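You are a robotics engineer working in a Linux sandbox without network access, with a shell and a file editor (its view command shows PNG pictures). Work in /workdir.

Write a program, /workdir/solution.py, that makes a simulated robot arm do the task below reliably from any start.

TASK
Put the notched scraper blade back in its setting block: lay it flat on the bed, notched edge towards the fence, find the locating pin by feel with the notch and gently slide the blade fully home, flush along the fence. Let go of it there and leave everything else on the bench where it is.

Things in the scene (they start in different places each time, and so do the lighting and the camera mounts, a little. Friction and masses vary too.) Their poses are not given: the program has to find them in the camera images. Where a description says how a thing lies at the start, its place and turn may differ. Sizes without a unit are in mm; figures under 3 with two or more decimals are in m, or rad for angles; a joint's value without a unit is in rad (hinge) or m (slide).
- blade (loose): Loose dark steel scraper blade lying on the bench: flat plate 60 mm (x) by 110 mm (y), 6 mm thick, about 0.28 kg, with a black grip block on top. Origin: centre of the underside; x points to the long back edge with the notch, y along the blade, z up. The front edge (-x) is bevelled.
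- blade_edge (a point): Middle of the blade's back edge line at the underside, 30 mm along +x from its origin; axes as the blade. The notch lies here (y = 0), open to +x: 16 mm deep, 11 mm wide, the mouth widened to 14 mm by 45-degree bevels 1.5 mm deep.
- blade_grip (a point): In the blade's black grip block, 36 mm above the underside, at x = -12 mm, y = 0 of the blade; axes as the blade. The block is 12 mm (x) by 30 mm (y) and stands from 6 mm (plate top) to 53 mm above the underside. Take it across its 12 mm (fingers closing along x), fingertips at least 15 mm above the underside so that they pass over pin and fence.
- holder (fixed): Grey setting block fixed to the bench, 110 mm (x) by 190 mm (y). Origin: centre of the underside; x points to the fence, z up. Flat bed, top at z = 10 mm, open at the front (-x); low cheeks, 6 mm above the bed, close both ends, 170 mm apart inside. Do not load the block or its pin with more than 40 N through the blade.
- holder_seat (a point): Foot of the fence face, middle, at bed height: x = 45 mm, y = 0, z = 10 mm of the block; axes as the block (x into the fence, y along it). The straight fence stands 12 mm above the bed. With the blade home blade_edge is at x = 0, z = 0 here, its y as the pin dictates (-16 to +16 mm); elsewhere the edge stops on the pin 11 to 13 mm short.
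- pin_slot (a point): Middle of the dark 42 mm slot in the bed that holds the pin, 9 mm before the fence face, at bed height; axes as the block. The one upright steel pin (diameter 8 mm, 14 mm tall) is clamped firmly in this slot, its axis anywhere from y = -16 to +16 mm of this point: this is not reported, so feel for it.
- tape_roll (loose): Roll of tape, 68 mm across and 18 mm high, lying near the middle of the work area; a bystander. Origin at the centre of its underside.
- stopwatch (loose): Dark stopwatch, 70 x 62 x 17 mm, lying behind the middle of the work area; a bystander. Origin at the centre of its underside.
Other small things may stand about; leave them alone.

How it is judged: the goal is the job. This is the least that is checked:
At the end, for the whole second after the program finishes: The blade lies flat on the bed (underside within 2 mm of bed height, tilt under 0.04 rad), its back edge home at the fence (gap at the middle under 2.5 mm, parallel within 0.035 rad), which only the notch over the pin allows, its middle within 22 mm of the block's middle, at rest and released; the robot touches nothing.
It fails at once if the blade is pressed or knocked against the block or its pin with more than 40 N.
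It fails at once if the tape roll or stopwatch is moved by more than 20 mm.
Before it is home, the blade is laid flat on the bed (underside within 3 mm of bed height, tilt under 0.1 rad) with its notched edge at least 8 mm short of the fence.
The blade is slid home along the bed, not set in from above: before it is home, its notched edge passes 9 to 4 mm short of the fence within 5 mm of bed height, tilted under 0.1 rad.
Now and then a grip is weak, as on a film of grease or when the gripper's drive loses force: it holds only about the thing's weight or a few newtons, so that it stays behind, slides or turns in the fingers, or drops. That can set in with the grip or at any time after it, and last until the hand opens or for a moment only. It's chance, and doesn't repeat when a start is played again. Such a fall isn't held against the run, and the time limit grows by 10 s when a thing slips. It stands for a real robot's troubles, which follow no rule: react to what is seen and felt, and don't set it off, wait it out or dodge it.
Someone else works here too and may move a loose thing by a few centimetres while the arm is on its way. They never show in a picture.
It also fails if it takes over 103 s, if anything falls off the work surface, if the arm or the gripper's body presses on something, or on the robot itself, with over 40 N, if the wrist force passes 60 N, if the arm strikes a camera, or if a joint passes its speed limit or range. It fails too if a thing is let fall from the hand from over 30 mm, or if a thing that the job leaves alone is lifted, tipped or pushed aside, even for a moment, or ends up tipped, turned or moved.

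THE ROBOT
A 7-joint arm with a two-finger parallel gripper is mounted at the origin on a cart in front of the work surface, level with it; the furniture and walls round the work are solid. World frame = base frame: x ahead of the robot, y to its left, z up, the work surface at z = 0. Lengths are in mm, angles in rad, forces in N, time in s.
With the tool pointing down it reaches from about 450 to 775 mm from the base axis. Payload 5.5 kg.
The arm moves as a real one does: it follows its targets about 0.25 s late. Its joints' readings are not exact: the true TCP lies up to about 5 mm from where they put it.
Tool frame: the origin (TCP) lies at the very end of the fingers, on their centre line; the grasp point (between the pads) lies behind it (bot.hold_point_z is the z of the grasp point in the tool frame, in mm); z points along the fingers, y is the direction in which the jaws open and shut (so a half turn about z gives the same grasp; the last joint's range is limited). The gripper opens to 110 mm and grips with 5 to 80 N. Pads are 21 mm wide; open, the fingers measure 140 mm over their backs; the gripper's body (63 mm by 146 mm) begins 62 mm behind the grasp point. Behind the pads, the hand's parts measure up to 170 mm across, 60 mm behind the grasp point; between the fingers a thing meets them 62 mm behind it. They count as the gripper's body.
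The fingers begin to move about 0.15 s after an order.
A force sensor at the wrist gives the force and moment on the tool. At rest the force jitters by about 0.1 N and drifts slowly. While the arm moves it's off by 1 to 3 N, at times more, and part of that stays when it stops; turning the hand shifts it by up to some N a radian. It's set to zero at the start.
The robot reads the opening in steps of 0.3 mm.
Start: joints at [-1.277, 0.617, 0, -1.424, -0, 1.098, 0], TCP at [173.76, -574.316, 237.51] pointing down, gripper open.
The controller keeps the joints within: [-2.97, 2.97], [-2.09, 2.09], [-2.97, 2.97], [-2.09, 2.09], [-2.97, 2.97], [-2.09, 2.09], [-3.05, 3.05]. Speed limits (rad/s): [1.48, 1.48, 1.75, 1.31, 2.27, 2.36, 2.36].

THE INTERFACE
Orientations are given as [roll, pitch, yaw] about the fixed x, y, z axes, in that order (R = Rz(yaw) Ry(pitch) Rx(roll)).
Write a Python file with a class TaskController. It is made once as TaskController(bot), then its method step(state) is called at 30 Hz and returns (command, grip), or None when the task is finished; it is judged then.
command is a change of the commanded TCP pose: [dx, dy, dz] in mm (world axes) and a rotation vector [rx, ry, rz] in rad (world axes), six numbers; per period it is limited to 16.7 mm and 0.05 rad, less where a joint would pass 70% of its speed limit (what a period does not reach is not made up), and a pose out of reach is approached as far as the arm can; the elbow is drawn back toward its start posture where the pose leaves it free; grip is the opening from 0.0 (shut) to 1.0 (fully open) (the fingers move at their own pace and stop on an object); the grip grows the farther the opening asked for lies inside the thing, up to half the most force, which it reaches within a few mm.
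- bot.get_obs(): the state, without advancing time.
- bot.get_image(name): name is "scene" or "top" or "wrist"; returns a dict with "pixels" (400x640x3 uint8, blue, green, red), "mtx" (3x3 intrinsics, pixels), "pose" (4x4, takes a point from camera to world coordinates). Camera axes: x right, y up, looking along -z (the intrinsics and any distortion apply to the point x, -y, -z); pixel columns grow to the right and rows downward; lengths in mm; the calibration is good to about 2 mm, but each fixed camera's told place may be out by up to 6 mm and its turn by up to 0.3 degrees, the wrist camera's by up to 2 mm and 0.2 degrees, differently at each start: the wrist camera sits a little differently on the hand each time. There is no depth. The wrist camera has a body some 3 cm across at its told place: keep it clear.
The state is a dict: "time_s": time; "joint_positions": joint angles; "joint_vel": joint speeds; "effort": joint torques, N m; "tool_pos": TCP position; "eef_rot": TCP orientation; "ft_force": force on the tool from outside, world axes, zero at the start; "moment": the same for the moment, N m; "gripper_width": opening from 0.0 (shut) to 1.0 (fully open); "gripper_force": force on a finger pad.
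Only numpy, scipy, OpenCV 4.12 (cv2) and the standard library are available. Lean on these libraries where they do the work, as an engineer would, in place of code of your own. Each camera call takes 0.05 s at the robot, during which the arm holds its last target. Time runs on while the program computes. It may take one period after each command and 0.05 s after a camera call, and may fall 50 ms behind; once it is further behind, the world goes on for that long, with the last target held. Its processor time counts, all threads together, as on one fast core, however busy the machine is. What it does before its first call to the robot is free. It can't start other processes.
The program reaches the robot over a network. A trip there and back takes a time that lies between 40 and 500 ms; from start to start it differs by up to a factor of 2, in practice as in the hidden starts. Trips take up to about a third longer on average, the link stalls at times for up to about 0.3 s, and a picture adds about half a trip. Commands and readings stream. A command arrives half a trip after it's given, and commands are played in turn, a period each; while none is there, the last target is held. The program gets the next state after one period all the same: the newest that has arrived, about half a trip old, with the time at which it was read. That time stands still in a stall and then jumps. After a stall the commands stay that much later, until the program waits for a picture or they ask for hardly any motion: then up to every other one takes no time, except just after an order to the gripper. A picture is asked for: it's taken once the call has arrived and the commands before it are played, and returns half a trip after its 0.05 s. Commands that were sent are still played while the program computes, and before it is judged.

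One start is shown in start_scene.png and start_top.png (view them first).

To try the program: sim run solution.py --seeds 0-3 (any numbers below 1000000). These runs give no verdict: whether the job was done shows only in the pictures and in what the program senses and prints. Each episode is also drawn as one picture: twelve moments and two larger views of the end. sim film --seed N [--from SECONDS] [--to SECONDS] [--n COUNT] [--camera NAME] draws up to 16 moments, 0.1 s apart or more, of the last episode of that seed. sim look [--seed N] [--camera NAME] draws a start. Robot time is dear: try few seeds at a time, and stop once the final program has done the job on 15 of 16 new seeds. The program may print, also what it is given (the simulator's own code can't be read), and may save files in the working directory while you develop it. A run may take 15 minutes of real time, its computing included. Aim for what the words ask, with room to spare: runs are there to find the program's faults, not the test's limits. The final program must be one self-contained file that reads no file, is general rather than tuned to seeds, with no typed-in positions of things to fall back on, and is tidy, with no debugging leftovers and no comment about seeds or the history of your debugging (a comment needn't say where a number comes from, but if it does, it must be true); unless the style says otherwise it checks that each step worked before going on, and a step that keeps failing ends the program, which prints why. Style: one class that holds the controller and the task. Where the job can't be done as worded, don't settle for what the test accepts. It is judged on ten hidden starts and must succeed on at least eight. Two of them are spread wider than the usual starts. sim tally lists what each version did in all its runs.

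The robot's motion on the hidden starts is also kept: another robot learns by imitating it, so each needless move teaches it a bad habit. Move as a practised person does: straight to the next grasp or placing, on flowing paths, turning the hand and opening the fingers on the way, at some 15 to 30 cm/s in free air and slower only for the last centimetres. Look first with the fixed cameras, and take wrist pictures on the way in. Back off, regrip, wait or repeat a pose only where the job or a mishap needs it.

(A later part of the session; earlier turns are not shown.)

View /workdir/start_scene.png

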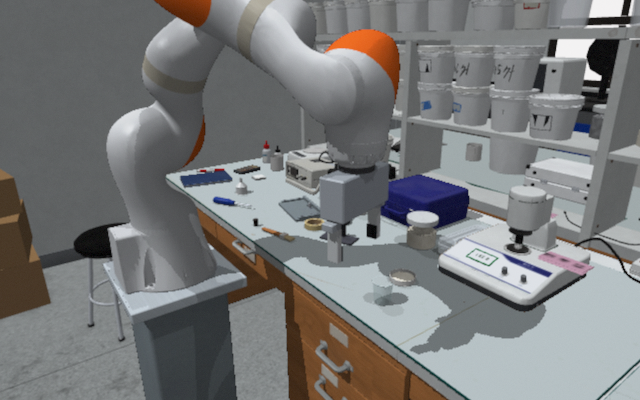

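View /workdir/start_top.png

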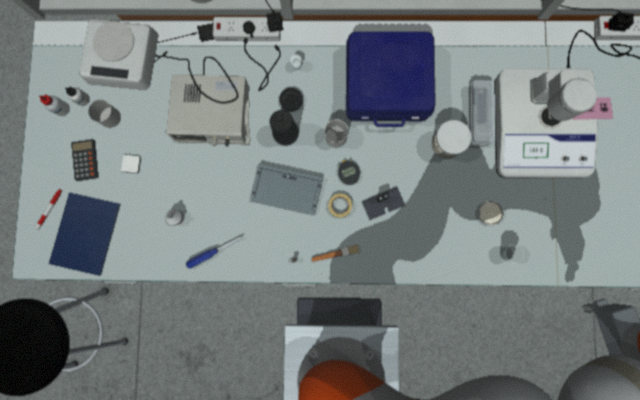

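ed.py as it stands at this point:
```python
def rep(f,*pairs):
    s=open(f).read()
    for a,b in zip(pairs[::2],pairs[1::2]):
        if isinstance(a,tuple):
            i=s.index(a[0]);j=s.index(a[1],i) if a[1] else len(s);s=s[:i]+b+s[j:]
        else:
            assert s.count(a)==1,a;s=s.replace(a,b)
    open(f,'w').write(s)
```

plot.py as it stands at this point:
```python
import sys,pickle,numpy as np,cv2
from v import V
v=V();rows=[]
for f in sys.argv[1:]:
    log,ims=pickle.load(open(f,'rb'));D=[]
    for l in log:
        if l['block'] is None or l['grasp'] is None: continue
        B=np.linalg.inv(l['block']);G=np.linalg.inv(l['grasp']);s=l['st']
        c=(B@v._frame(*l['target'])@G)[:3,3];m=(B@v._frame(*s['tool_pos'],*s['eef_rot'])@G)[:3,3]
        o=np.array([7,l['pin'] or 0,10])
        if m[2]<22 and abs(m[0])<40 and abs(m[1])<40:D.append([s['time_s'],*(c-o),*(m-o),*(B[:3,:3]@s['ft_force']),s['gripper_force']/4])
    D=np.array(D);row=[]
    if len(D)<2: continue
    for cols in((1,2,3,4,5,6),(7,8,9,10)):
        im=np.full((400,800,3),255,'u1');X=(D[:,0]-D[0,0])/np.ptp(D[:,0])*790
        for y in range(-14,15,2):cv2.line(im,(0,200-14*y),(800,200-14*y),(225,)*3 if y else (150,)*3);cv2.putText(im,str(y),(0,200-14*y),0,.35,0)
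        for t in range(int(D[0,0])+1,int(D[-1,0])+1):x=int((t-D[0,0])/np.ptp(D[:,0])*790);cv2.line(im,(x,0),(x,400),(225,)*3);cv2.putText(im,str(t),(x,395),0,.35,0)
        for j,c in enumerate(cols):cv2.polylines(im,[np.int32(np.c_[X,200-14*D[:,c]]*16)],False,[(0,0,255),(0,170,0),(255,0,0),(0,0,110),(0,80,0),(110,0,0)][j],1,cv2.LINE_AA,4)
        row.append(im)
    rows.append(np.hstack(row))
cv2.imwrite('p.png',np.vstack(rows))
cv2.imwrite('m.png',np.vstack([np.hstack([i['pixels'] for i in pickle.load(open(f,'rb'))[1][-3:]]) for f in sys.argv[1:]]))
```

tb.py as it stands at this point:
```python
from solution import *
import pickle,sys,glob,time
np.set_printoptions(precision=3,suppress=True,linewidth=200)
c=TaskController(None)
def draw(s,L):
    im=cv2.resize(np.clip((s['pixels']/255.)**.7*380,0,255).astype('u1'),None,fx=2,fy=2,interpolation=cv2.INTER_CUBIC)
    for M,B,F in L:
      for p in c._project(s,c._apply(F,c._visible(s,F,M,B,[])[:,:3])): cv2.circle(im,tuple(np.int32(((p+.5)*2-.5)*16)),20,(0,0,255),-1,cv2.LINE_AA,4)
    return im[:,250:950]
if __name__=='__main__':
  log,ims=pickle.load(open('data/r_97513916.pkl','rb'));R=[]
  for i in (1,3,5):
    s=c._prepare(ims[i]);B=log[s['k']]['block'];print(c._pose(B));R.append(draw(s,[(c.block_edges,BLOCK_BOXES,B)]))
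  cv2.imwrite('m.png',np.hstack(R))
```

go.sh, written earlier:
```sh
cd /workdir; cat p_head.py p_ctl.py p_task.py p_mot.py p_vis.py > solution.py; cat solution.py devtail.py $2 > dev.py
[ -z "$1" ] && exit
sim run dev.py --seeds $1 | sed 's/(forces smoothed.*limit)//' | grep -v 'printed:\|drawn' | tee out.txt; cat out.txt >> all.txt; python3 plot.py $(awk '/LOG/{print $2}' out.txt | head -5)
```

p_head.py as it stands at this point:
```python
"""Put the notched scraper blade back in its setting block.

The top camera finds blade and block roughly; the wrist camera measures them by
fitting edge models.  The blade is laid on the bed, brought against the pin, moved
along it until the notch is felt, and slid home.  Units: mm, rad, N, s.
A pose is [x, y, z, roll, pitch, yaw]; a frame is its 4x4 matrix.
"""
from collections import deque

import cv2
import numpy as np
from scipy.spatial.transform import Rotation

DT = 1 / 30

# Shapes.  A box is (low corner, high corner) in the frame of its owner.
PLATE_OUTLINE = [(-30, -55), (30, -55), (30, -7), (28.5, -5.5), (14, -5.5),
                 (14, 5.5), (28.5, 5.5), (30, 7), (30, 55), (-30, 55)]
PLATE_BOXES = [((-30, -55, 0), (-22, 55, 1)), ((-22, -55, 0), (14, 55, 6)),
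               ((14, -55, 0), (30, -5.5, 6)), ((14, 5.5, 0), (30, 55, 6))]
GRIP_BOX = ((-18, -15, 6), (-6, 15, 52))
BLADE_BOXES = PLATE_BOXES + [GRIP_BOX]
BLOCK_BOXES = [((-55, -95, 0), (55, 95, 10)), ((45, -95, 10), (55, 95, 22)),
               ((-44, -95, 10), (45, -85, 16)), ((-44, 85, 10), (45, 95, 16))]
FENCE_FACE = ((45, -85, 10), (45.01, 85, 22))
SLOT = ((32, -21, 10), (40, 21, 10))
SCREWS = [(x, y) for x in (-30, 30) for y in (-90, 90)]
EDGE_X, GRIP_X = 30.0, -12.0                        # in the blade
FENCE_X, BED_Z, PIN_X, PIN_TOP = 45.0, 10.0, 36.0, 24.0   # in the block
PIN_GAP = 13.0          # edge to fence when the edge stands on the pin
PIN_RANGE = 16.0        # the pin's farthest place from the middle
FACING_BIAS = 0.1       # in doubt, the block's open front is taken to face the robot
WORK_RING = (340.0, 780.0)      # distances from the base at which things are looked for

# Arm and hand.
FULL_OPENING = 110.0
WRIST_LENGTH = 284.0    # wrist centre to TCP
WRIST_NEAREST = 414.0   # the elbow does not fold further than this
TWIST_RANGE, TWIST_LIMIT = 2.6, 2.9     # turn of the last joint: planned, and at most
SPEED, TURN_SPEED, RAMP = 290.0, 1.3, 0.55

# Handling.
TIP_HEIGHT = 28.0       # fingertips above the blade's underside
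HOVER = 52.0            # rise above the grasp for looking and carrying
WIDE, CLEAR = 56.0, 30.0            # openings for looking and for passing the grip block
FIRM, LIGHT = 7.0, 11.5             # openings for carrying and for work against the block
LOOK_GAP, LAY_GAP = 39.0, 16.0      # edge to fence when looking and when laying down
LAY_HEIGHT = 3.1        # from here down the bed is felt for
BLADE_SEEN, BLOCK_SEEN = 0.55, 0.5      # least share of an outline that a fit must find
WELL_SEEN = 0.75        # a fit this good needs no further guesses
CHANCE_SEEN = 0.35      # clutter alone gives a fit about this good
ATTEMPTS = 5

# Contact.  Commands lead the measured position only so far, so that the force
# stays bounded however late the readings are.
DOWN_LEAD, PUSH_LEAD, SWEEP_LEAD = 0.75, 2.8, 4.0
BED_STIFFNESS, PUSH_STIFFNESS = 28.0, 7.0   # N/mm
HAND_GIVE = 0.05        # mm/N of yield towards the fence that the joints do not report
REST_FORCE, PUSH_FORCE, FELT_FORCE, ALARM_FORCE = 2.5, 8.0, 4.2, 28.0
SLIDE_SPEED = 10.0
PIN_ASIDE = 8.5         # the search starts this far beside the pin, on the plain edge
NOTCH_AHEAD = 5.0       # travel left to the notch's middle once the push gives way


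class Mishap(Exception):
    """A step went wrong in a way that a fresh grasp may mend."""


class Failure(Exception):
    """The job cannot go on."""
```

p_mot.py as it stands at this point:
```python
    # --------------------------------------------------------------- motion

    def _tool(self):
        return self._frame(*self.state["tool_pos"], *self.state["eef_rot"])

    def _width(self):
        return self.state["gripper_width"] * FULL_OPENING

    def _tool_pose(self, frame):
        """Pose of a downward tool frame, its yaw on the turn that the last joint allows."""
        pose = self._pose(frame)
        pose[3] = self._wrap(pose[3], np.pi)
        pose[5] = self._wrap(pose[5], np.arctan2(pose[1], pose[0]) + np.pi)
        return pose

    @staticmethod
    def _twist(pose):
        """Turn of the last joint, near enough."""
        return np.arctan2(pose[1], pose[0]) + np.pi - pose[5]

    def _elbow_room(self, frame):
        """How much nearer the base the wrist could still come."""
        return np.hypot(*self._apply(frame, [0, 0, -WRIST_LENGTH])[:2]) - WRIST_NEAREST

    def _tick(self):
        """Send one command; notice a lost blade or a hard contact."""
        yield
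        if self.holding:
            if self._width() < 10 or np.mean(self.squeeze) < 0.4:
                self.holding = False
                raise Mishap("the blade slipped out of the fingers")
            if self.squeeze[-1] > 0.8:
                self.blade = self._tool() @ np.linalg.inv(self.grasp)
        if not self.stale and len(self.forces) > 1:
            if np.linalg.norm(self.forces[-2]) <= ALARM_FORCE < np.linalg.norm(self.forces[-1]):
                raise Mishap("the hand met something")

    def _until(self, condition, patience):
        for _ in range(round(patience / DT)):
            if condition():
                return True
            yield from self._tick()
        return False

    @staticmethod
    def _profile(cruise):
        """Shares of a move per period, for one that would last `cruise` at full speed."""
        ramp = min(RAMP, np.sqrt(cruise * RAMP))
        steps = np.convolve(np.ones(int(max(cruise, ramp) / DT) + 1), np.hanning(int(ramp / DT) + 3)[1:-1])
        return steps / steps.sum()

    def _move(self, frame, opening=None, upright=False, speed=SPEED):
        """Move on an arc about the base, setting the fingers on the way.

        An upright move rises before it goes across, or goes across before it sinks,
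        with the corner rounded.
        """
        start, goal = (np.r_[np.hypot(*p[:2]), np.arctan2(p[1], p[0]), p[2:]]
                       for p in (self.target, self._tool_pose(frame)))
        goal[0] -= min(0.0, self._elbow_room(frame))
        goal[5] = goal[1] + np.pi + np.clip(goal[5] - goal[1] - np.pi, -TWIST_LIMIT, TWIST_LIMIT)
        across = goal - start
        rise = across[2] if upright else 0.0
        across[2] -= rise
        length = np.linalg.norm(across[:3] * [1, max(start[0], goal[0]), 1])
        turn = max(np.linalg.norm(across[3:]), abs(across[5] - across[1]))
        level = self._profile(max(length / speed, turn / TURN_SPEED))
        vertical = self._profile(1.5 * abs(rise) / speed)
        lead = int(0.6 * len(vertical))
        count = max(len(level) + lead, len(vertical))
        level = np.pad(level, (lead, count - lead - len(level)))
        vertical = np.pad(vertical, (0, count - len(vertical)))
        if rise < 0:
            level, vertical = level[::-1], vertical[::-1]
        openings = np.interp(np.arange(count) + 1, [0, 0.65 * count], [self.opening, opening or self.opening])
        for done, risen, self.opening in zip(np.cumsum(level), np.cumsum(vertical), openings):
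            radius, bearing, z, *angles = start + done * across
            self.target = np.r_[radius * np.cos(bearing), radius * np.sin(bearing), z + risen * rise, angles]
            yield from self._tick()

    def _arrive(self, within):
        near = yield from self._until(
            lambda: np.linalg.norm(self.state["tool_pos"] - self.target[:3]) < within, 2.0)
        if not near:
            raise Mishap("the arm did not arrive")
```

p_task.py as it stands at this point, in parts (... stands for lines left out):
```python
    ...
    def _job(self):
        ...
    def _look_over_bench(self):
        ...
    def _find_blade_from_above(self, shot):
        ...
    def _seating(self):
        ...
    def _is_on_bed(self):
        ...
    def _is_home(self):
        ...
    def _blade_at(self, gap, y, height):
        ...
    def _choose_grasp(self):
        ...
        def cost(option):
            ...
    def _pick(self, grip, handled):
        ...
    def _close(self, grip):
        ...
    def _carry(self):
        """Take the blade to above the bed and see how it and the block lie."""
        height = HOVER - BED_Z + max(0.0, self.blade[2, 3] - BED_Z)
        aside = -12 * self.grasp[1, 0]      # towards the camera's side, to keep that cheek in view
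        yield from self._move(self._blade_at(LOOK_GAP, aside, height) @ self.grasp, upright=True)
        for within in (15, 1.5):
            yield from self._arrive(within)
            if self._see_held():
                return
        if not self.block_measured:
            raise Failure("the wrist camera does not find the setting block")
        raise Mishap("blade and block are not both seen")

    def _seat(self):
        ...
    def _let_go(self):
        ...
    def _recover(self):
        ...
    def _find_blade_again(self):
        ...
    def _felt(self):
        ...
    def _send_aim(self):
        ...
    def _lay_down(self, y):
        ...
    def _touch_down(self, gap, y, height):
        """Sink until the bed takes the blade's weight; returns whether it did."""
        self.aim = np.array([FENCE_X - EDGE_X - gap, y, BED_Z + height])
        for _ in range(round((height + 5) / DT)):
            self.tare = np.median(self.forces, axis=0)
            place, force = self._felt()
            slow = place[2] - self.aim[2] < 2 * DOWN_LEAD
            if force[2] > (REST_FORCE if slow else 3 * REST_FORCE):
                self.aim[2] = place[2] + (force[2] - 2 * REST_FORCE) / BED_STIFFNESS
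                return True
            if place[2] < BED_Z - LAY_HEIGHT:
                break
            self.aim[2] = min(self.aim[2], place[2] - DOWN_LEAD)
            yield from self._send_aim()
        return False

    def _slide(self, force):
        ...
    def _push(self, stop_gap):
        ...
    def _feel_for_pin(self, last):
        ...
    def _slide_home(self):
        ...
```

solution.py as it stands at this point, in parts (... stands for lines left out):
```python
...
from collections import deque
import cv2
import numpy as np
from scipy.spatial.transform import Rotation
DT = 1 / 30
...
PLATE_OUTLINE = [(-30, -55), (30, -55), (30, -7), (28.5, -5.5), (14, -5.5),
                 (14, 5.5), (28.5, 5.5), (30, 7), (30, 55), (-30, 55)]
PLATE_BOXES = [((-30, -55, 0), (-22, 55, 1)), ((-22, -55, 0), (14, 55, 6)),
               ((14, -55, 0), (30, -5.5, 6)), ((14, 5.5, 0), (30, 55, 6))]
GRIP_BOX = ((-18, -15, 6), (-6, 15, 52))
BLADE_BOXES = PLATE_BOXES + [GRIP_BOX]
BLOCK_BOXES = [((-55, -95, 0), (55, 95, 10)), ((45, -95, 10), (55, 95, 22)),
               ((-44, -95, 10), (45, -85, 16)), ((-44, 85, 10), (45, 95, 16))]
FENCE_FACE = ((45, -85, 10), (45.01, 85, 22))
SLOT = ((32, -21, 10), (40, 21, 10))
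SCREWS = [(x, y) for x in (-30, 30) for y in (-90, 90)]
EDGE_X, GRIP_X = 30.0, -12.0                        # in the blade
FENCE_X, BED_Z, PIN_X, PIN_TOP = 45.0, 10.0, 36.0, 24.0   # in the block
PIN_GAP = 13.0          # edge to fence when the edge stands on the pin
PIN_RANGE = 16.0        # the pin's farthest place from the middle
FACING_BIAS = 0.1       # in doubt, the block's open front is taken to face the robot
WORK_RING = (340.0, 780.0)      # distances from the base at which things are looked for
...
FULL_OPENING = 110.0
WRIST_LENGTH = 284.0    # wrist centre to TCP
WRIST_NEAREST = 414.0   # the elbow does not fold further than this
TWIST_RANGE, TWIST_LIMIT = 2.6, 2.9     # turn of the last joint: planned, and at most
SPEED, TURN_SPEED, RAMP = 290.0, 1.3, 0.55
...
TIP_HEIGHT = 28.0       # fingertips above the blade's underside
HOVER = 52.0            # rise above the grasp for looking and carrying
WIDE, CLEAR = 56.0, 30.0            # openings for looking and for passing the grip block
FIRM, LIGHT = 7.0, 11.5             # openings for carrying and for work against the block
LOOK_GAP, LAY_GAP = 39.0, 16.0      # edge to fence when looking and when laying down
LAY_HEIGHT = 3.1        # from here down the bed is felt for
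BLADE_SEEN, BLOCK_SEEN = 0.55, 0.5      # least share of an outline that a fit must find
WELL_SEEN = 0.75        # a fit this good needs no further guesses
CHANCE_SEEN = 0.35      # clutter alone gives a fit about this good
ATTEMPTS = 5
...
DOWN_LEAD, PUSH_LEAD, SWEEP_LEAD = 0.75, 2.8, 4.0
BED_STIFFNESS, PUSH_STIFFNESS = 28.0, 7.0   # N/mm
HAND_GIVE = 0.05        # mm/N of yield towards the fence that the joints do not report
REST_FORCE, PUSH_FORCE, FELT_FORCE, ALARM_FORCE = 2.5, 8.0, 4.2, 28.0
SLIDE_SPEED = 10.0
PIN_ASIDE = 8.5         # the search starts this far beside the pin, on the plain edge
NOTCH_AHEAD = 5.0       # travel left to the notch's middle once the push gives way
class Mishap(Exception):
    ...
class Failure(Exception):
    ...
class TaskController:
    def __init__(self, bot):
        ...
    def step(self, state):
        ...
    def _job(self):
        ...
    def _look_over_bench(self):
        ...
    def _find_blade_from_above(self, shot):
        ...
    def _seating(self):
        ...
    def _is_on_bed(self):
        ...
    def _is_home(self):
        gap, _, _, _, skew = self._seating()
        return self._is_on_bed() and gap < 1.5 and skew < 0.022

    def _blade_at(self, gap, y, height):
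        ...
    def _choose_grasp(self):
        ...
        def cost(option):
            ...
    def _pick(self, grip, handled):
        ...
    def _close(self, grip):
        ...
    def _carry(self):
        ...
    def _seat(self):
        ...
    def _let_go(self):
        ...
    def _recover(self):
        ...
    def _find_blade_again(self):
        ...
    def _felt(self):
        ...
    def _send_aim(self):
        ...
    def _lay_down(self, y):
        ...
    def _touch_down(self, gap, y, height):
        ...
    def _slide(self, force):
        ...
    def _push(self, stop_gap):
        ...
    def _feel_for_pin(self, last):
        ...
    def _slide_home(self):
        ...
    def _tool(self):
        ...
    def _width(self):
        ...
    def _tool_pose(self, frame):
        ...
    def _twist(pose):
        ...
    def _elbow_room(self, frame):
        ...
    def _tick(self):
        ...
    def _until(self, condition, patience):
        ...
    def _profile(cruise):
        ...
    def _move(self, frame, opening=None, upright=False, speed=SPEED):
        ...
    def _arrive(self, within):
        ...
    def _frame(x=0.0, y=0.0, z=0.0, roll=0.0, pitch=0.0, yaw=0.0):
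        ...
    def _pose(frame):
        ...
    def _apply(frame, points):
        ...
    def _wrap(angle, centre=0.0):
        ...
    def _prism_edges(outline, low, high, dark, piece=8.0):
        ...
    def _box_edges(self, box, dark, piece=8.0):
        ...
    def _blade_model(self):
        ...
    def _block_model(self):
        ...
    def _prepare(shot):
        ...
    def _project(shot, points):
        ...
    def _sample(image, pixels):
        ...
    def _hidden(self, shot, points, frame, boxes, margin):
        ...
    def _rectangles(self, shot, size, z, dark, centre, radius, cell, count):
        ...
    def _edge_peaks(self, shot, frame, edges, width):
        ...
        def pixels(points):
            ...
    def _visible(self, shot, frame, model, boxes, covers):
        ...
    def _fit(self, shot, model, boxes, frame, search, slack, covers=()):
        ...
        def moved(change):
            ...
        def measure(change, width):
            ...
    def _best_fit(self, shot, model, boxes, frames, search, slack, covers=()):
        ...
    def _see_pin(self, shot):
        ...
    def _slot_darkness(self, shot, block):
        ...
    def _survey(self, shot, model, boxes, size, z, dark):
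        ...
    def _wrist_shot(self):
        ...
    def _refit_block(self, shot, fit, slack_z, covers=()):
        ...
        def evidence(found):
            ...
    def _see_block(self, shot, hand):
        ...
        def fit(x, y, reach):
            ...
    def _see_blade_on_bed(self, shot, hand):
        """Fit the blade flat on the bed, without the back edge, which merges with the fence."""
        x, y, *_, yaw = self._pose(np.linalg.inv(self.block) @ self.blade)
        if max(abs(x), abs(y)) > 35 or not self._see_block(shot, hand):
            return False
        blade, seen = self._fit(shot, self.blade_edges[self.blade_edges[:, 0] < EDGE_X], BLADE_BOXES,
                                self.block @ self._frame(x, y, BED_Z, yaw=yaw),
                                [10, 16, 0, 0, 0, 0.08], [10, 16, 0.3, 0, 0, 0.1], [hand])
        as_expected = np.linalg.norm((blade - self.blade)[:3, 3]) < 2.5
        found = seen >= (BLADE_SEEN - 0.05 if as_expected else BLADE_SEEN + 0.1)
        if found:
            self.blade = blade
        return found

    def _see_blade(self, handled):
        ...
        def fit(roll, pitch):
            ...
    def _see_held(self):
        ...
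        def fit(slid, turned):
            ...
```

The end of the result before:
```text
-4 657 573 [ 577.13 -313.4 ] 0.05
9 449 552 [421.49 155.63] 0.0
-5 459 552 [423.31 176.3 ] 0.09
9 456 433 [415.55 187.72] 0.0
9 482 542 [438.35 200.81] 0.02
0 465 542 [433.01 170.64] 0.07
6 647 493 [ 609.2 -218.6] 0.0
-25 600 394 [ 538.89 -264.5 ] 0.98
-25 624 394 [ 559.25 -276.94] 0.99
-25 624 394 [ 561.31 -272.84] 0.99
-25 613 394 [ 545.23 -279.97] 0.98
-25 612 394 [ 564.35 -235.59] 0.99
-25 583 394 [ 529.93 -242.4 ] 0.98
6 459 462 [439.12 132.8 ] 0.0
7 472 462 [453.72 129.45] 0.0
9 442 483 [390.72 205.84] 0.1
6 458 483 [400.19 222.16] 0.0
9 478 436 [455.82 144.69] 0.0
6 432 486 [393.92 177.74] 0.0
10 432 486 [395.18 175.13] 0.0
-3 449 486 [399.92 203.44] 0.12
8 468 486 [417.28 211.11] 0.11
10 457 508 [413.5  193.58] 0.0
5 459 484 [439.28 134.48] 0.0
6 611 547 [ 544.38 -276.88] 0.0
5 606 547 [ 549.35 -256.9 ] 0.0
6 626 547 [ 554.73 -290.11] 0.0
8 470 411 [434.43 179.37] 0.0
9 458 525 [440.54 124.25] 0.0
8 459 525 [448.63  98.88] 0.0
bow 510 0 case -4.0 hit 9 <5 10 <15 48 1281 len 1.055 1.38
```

```bash
cd /workdir; python3 - <<'E'
from ed import rep
rep('p_head.py','= 0.75, 2.8','= 0.62, 2.8','4.2, 28.0','4.2, 32.0',
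'WIDE, CLEAR =','''CARRY_RADIUS = 510.0    # the carry bends towards this distance from the base, away from clutter
FAR_OUT, HIGH_LIFT = 600.0, 120.0   # a blade this far out, among tall things, is lifted this high
WIDE, CLEAR =''','SLIDE_SPEED =','TOUCH_FORCE, MOVING_TOUCH_FORCE = 1.8, 7.5  # the sensor is noisier while the arm moves fast\nSLIDE_SPEED =')
rep('p_mot.py','upright=False, speed=SPEED):','upright=False, speed=SPEED, lift=0.0, via=None):',
'''        with the corner rounded.
''','''        with the corner rounded; `lift` sets its rise.  `via` is the distance from the
        base at the middle of a long swing.
''','rise = across[2] if upright else 0.0','rise = (lift or across[2]) if upright else 0.0',
'''        length = np.linalg.norm(across[:3] * [1, max(start[0], goal[0]), 1])
''','''        bow = (via - (start[0] + goal[0]) / 2) * min(1.0, abs(across[1]) / 0.7) ** 2 if via else 0.0
        length = np.linalg.norm(np.r_[across[:3] * [1, max(start[0], goal[0]), 1], 2 * bow])
''','''            self.target = np.r_[radius''','''            radius += 4 * done * (1 - done) * bow
            self.target = np.r_[radius''')
rep('p_task.py','''        yield from self._move(self._blade_at(LOOK_GAP, aside, height) @ self.grasp, upright=True)
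''','''        lift = HIGH_LIFT if np.hypot(*self.target[:2]) > FAR_OUT else 0.0
        yield from self._move(self._blade_at(LOOK_GAP, aside, height) @ self.grasp,
                              upright=True, lift=lift, via=CARRY_RADIUS)
''','''(REST_FORCE if slow else 3 * REST_FORCE):
                self.aim[2] = place[2] + (force[2] - 2 * REST_FORCE) / BED_STIFFNESS
''','''(TOUCH_FORCE if slow else MOVING_TOUCH_FORCE):
                self.aim[2] = place[2] + DOWN_LEAD      # brake the lagging arm
                for _ in range(3):
                    yield from self._send_aim()
                self.aim[2] = place[2] + (force[2] - 2 * REST_FORCE) / BED_STIFFNESS
''')
E
bash go.sh 5002; cp out.txt o1; bash go.sh 44;cp out.txt o2; bash go.sh 5007; python3 plot.py $(cat o1 o2 out.txt| awk '/LOG/{print $2}')
```

View /workdir/p.png

```text
seed 5002: ran (21.21 s, 0.48 s of it while the program computed)
  peaks : {'wrist_N': 17.46, 'joint_speed': 0.4}; upsets: ['blade was moved 31 mm at 2.2 s']
    blade t=3.1 True [0.905 0.551] [] [ 567.646 -320.709   -3.305    0.       0.      -2.488]
    held t=8.8 True q 0.94 0.80 G [-12.629  -0.423  27.665  -3.142   0.006  -1.573] pin 15.5
    touch t=12.1 [-0.981  6.963 10.917] [-0.756 -1.788 11.535]
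    notch t=14.8 [ 3.794 15.355 11.12 ] err -0.15
    fence t=18.0 [15.832 15.312 10.89 ] [-5.327  0.056  4.654]
    blade t=19.4 True [] [0.773 0.847] seat [ 0.22  15.27   0.013  0.     0.   ]
    The blade is home: gap 0.2 mm, y 15.3 mm, skew 0.000 rad.
    LOG data/r_102976777.pkl
1 run
seed 44: ran (45.56 s, 1.55 s of it while the program computed)
  peaks : {'wrist_N': 19.11, 'joint_speed': 0.33}
    blade t=3.2 True [0.807 0.625] [] [ 553.592 -272.794   -1.043    0.       0.      -0.012]
    held t=8.5 True q 0.85 0.72 G [-13.202   1.626  27.115   3.141  -0.091   1.572] pin 3.5
    touch t=12.0 [-0.999 -5.034 10.72 ] [-0.029 -1.094  5.33 ]
    notch t=14.0 [ 3.475  2.927 10.76 ] err -0.57
    fence t=16.4 [15.347  2.963 10.559] [-4.961 -1.196  3.608]
    blade t=17.7 True [0.759 0.674] [0.754 0.581 0.774 0.554] [436.922 110.002  16.889  -0.008  -0.008   0.321]
    Attempt 1: the blade is not home
    blade t=18.1 True [0.758 0.689] [0.783 0.467 0.784 0.469] [436.899 109.98   16.716  -0.015  -0.007   0.32 ]
    held t=21.1 True q 0.90 0.71 G [-12.968  -0.001  34.191   3.141  -0.128   1.57 ] pin 3.5
    touch t=24.8 [-0.993 -5.02  10.079] [ 0.077 -0.837  4.476]
    notch t=26.8 [ 3.522  2.868 10.275] err -0.63
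    fence t=29.3 [15.41   2.915 10.066] [-5.636 -1.057  3.972]
    blade t=30.4 True [0.757 0.704] [0.781 0.536 0.821 0.493] [437.216 109.578  16.634   0.001  -0.009   0.323]
    Attempt 2: the blade is not home
    blade t=30.8 True [0.713 0.682] [0.817 0.476 0.818 0.473] [437.434 108.888  16.139  -0.06   -0.007   0.311]
    held t=34.4 True q 0.87 0.71 G [-12.901   0.697  33.819   3.141  -0.087   1.567] pin 3.5
    touch t=38.3 [-1.042 -4.988  9.889] [-2.323 -0.275 12.236]
    notch t=40.3 [ 3.476  2.93  10.099] err -0.57
    fence t=42.7 [15.369  2.964  9.821] [-5.62  -0.178  6.4  ]
    blade t=43.9 True [] [0.74  0.577] seat [0.73  4.652 0.136 0.    0.003]
    The blade is home: gap 0.7 mm, y 4.7 mm, skew 0.003 rad.
    LOG data/r_94112045.pkl
1 run
seed 5007: ran (24.76 s, 0.51 s of it while the program computed)
  peaks : {'wrist_N': 11.22, 'joint_speed': 0.3}
    blade t=5.2 True [0.861 0.636] [] [549.717 262.187  -2.823   0.     -0.      2.917]
    held t=10.9 True q 0.95 0.75 G [-14.089  -0.236  27.394   3.141   0.001   1.571] pin 13.5
    touch t=16.0 [-1.032  4.994 10.327] [-0.278 -0.335  4.191]
    notch t=18.5 [ 2.771 13.966 10.356] err 0.47
    fence t=21.9 [14.637 13.996 10.12 ] [-5.908 -0.734  4.437]
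    blade t=23.1 True [] [0.795 0.797] seat [ 0.08  13.165  0.003  0.     0.001]
    The blade is home: gap 0.1 mm, y 13.2 mm, skew 0.001 rad.
    LOG data/r_102872458.pkl
1 run
```

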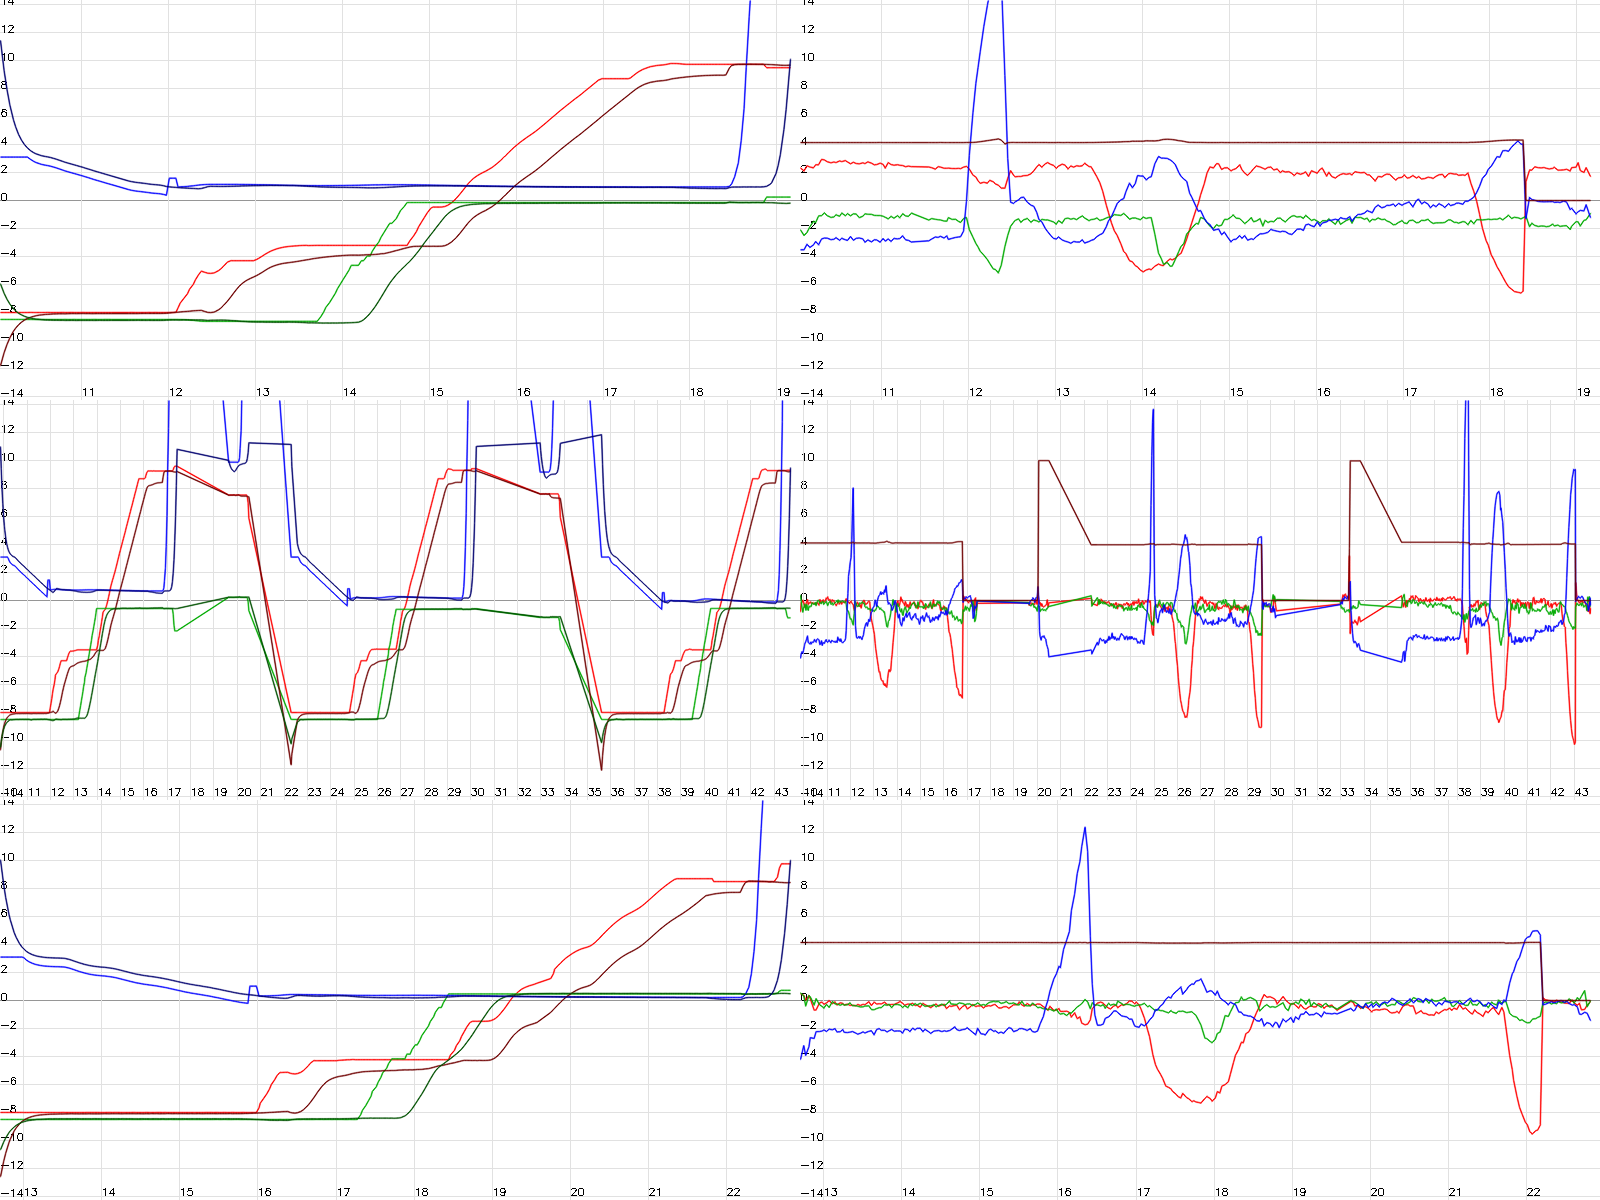

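```bash
cd /workdir; cat > tf.py <<'E'
from tb import *
R=[];Q=[]
fit=c._fit
def spy(*a,**k):r=fit(*a,**k);Q.append((r,a));return r
c._fit=spy
for f in sorted(glob.glob('data/r_*')):
    log,ims=pickle.load(open(f,'rb'))
    if ims[0]['name']!='wrist':continue
    c.state=log[0]['st'];c.mount=np.linalg.inv(ims[0]['pose'])@c._tool()
    for s in ims[2:]:
        l=log[s['k']-1]
        if l['ph'][1:2]!=['_find_blade_again']:continue
        class B: get_image=lambda n:s
        c.bot=B;c.state=s['st'];c.block=l['block'];c.blade=l['blade'];c.block_measured=True;e=np.array(c._seating());sh,hand=c._wrist_shot()
        ok=c._see_blade_on_bed(sh,hand);(c.blade,q),a=Q[-1];print(f,ok,round(q,2),e[:3],np.array(c._seating()))
        R.append((q,draw(sh,[(a[1],BLADE_BOXES,c.blade)])))
R.sort(key=lambda r:r[0]);cv2.imwrite('m.png',np.hstack([R[i][1] for i in(0,2,3)]))
E
python3 tf.py
```

View /workdir/m.png

```text
data/r_101293091.pkl True 0.82 [ -1.094 -15.103   1.012] [  0.245 -14.091   0.028   0.      0.001]
data/r_102872458.pkl True 0.8 [ 0.363 13.992  0.082] [ 0.08  13.165  0.003  0.     0.001]
data/r_102976777.pkl True 0.85 [-0.832 15.319  0.864] [ 0.22  15.27   0.013  0.     0.   ]
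data/r_85360055.pkl True 0.86 [-0.352 -1.145  0.695] [-0.003 -1.629  0.022  0.     0.001]
data/r_86468160.pkl True 0.87 [ 0.16  13.888  0.402] [-0.088 13.704  0.041  0.     0.001]
data/r_90760512.pkl True 0.81 [-0.279 10.669  0.871] [ 0.313 10.808  0.016  0.     0.001]
data/r_91781680.pkl True 0.86 [-0.071  5.333 -0.04 ] [-0.123  4.847  0.047  0.     0.002]
data/r_91959611.pkl True 0.86 [-0.001 -9.737 -0.203] [-0.059 -9.683  0.074  0.     0.   ]
data/r_92699770.pkl True 0.86 [0.015 3.104 0.648] [0.09  3.023 0.045 0.    0.001]
data/r_93666840.pkl True 0.81 [-0.165 14.296 -0.304] [ 0.115 13.849  0.013  0.     0.001]
data/r_94112045.pkl False 0.58 [-0.347  2.962  0.519] [0.913 5.158 0.139 0.    0.   ]
data/r_94112045.pkl False 0.54 [-0.41   2.917  0.027] [0.822 4.883 0.283 0.    0.001]
data/r_94112045.pkl True 0.58 [-0.369  2.967 -0.215] [0.73  4.652 0.136 0.    0.003]
data/r_94811664.pkl True 0.79 [-0.427  3.496  1.445] [0.244 3.886 0.022 0.    0.001]
data/r_95211419.pkl True 0.81 [ 0.3   11.614  0.585] [ 0.171 12.68   0.033  0.     0.   ]
data/r_95732344.pkl True 0.81 [ -0.126 -15.718   1.602] [  0.218 -14.933   0.058   0.      0.001]
data/r_97158237.pkl True 0.82 [ -0.463 -12.579   0.899] [  0.185 -12.235   0.099   0.      0.002]
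data/r_97513916.pkl True 0.72 [-0.173 -1.119  1.084] [ 0.048 -1.273  0.123  0.     0.002]
data/r_97719337.pkl True 0.78 [-0.263  5.861 -0.038] [0.205 5.914 0.096 0.    0.002]
data/r_99807157.pkl True 0.68 [ -0.718 -12.152   0.539] [  0.72  -11.933   0.136   0.      0.001]
```

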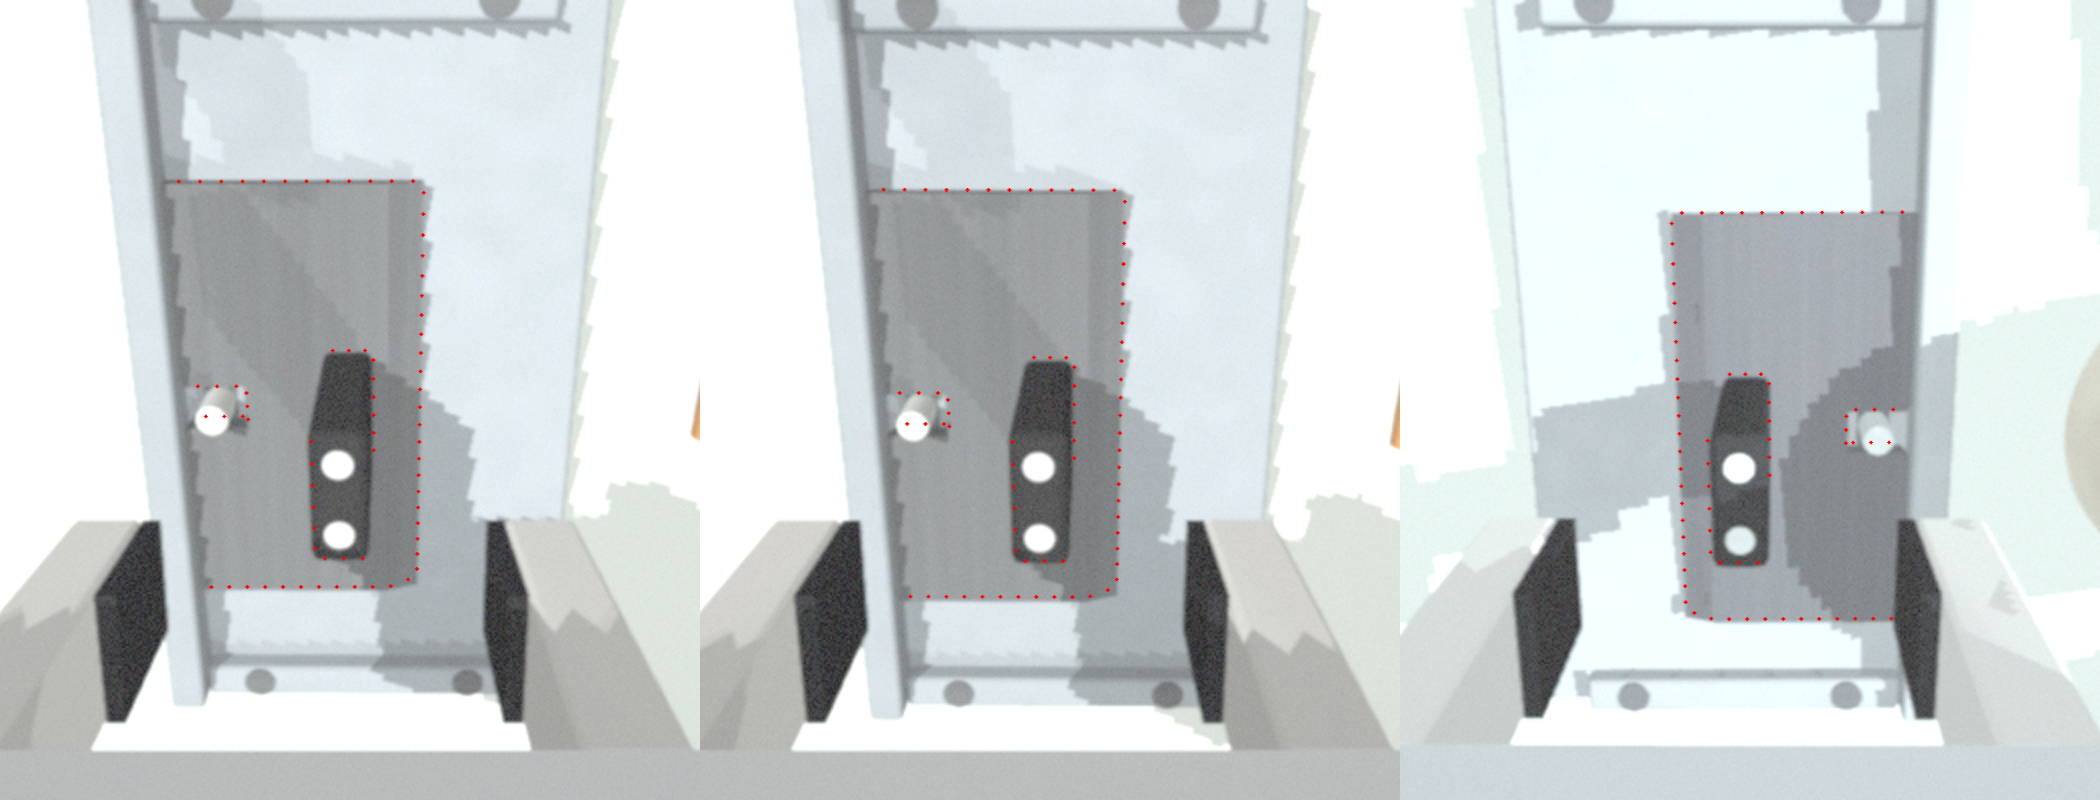

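```bash
cd /workdir; python3 - <<'E'
from ed import rep
rep('p_vis.py','[10, 16, 0.3, 0, 0, 0.1]','[10, 16, 0.8, 0, 0, 0.1]','[:3, 3]) < 2.5','[:3, 3]) < 5','BLADE_SEEN - 0.05 if','BLADE_SEEN - 0.13 if')
rep('p_task.py','gap < 1.5 and','gap < 1.7 and')
E
bash go.sh; python3 tf.py | sort -k3 -n | head -6; md5sum solution.py; sim run solution.py --seeds 6000-6007 | sed 's/(forces smoothed.*limit)//' | grep -v 'printed:\|drawn'
```

```text
data/r_94112045.pkl True 0.66 [-0.347  2.962  0.519] [0.792 5.082 1.062 0.    0.001]
data/r_94112045.pkl True 0.66 [-0.369  2.967 -0.215] [0.666 4.543 1.186 0.    0.003]
data/r_94112045.pkl True 0.72 [-0.41   2.917  0.027] [0.706 4.337 2.217 0.    0.002]
data/r_97513916.pkl True 0.73 [-0.173 -1.119  1.084] [ 0.026 -1.349  0.533  0.     0.002]
data/r_99807157.pkl True 0.78 [ -0.718 -12.152   0.539] [  0.611 -11.948   1.404   0.      0.   ]
data/r_94811664.pkl True 0.79 [-0.427  3.496  1.445] [0.238 3.897 0.099 0.    0.001]
9a3b50f26e05dda34aa34345195f0612  solution.py
seed 6000: ran (19.46 s, 0.47 s of it while the program computed)
  peaks : {'wrist_N': 10.11, 'joint_speed': 0.31}; upsets: ['blade was moved 20 mm at 4.4 s']
    The blade is home: gap 0.1 mm, y -16.3 mm, skew 0.002 rad.
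seed 6001: ran (21.35 s, 0.51 s of it while the program computed)
  peaks : {'wrist_N': 9.65, 'joint_speed': 0.36}
    The blade is home: gap 0.2 mm, y 4.3 mm, skew 0.001 rad.
seed 6002: ran (19.12 s, 0.44 s of it while the program computed)
  peaks : {'wrist_N': 8.99, 'joint_speed': 0.38}; upsets: ['blade was moved 30 mm at 2.9 s']
    The blade is home: gap 0.3 mm, y -1.0 mm, skew 0.001 rad.
seed 6003: ran (21.02 s, 0.49 s of it while the program computed)
  peaks : {'wrist_N': 11.78, 'joint_speed': 0.35}
    The blade is home: gap 0.3 mm, y -9.6 mm, skew 0.000 rad.
seed 6004: ran (18.97 s, 0.54 s of it while the program computed)
  peaks : {'wrist_N': 10.01, 'joint_speed': 0.3}
    The blade is home: gap 0.1 mm, y 11.4 mm, skew 0.001 rad.
seed 6005: ran (18.66 s, 0.45 s of it while the program computed)
  peaks : {'wrist_N': 8.02, 'joint_speed': 0.35}; upsets: ['blade was moved 30 mm at 2.5 s']
    The blade is home: gap 0.3 mm, y -6.1 mm, skew 0.001 rad.
seed 6006: ran (19.51 s, 0.52 s of it while the program computed)
  peaks : {'wrist_N': 10.4, 'joint_speed': 0.31}
    The blade is home: gap 0.0 mm, y 0.8 mm, skew 0.001 rad.
seed 6007: ran (17.76 s, 0.47 s of it while the program computed)
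  peaks : {'wrist_N': 8.0, 'joint_speed': 0.28}
    The blade is home: gap 0.4 mm, y -8.7 mm, skew 0.002 rad.
8 run
```

```bash
cd /workdir; md5sum solution.py; ls pics/film*_6015.png 2>/dev/null || sim run solution.py --seeds 6008-6015 | sed 's/(forces smoothed.*limit)//' | grep -v 'printed:\|drawn'
python3 -c "
import cv2,glob,numpy as np
I=[cv2.resize(cv2.imread(glob.glob(f'pics/film*_{s}.png')[0])[675:],None,fx=.56,fy=.56,interpolation=cv2.INTER_AREA) for s in range(6000,6016)];I+=[I[0]*0]*2
cv2.imwrite('m.png',np.vstack([np.hstack(I[i:i+3]) for i in range(0,18,3)]))"; sim tally | tail -30; grep -n -i 'seed\|open(\|pickle\|debug' solution.py; wc -l solution.py
```

View /workdir/m.png

```text
9a3b50f26e05dda34aa34345195f0612  solution.py
seed 6008: ran (19.79 s, 0.53 s of it while the program computed)
  peaks : {'wrist_N': 8.37, 'joint_speed': 0.34}
    The blade is home: gap 0.3 mm, y 14.9 mm, skew 0.000 rad.
seed 6009: ran (20.85 s, 0.48 s of it while the program computed)
  peaks : {'wrist_N': 9.56, 'joint_speed': 0.4}
    The blade is home: gap 0.3 mm, y -14.2 mm, skew 0.000 rad.
seed 6010: ran (17.2 s, 0.51 s of it while the program computed)
  peaks : {'wrist_N': 8.08, 'joint_speed': 0.51}; upsets: ['blade was moved 23 mm at 2.3 s']
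    The blade is home: gap -0.0 mm, y -5.2 mm, skew 0.002 rad.
seed 6011: ran (19.4 s, 0.47 s of it while the program computed)
  peaks : {'wrist_N': 8.98, 'joint_speed': 0.49}; upsets: ['blade was moved 17 mm at 2.6 s']
    The blade is home: gap 0.1 mm, y -1.3 mm, skew 0.001 rad.
seed 6012: ran (19.27 s, 0.47 s of it while the program computed)
  peaks : {'wrist_N': 8.95, 'joint_speed': 0.31}
    The blade is home: gap 0.0 mm, y -13.9 mm, skew 0.000 rad.
seed 6013: ran (18.91 s, 0.54 s of it while the program computed)
  peaks : {'wrist_N': 7.4, 'joint_speed': 0.48}; upsets: ['blade was moved 26 mm at 3.7 s']
    The blade is home: gap 0.3 mm, y -8.7 mm, skew 0.001 rad.
seed 6014: ran (20.97 s, 0.49 s of it while the program computed)
  peaks : {'wrist_N': 7.37, 'joint_speed': 0.49}
    The blade is home: gap 0.4 mm, y 0.1 mm, skew 0.001 rad.
seed 6015: ran (18.1 s, 0.47 s of it while the program computed)
  peaks : {'wrist_N': 8.28, 'joint_speed': 0.3}
    The blade is home: gap 0.3 mm, y -3.5 mm, skew 0.000 rad.
8 run
versions 1-8: 19 runs
version 9, dev.py: 1 runs, on seeds 43; peak wrist force 10 N, highest fall 0 mm, largest shift of a thing to be left alone 0 mm
version 10, dev.py: 1 runs, on seeds 23; peak wrist force 36 N, highest fall 0 mm, largest shift of a thing to be left alone 0 mm
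version 11, dev.py: 1 runs, on seeds 52; peak wrist force 19 N, highest fall 29 mm, largest shift of a thing to be left alone 0 mm
version 12, dev.py: 1 runs, on seeds 111; peak wrist force 4 N, highest fall 4 mm, largest shift of a thing to be left alone 0 mm
version 13, dev.py: 1 runs, on seeds 157; peak wrist force 11 N, highest fall 0 mm, largest shift of a thing to be left alone 0 mm
version 14, dev.py: 1 runs, on seeds 133; peak wrist force 10 N, highest fall 28 mm, largest shift of a thing to be left alone 0 mm
version 15, dev.py: 1 runs, on seeds 111; peak wrist force 17 N, highest fall 0 mm, largest shift of a thing to be left alone 0 mm
version 16, dev.py: 2 runs, on seeds 274,286; peak wrist force 10 N, highest fall 0 mm, largest shift of a thing to be left alone 0 mm
version 17, solution.py: 8 runs, on seeds 5000-5007; peak wrist force 25 N, highest fall 0 mm, largest shift of a thing to be left alone 0 mm
version 18, dev.py: 1 runs, on seeds 5002; peak wrist force 25 N, highest fall 0 mm, largest shift of a thing to be left alone 0 mm
version 19, dev.py: 3 runs, on seeds 44,5002,5007; peak wrist force 19 N, highest fall 0 mm, largest shift of a thing to be left alone 0 mm
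version 20, solution.py as it stands: 16 runs, on seeds 6000-6015; peak wrist force 12 N, highest fall 0 mm, largest shift of a thing to be left alone 0 mm
809 solution.py
```

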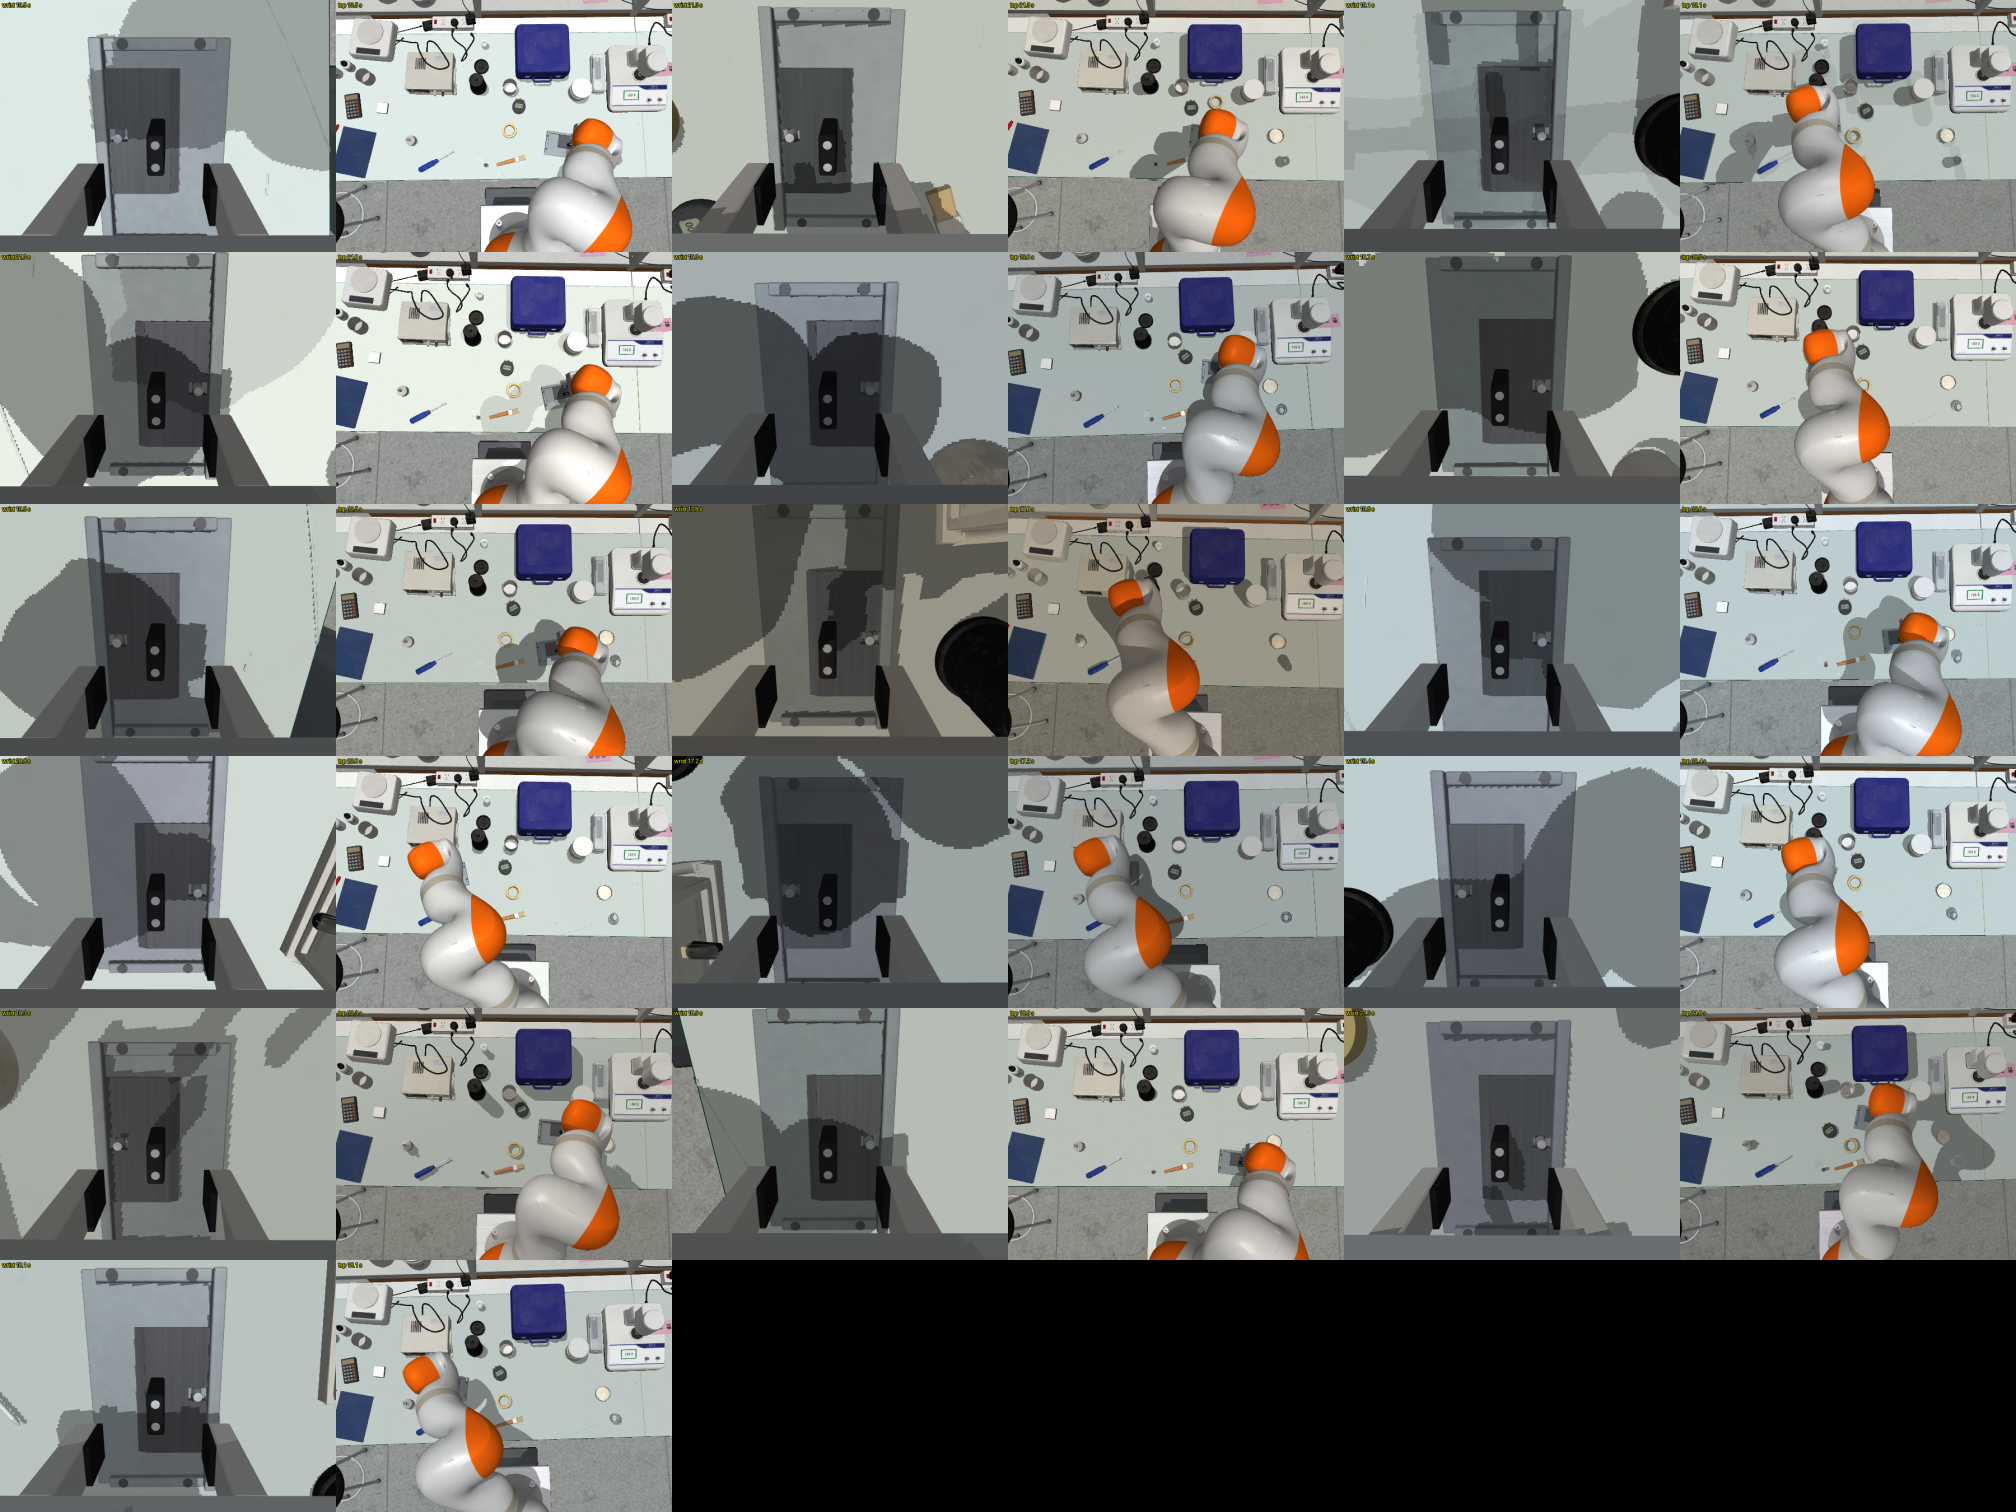

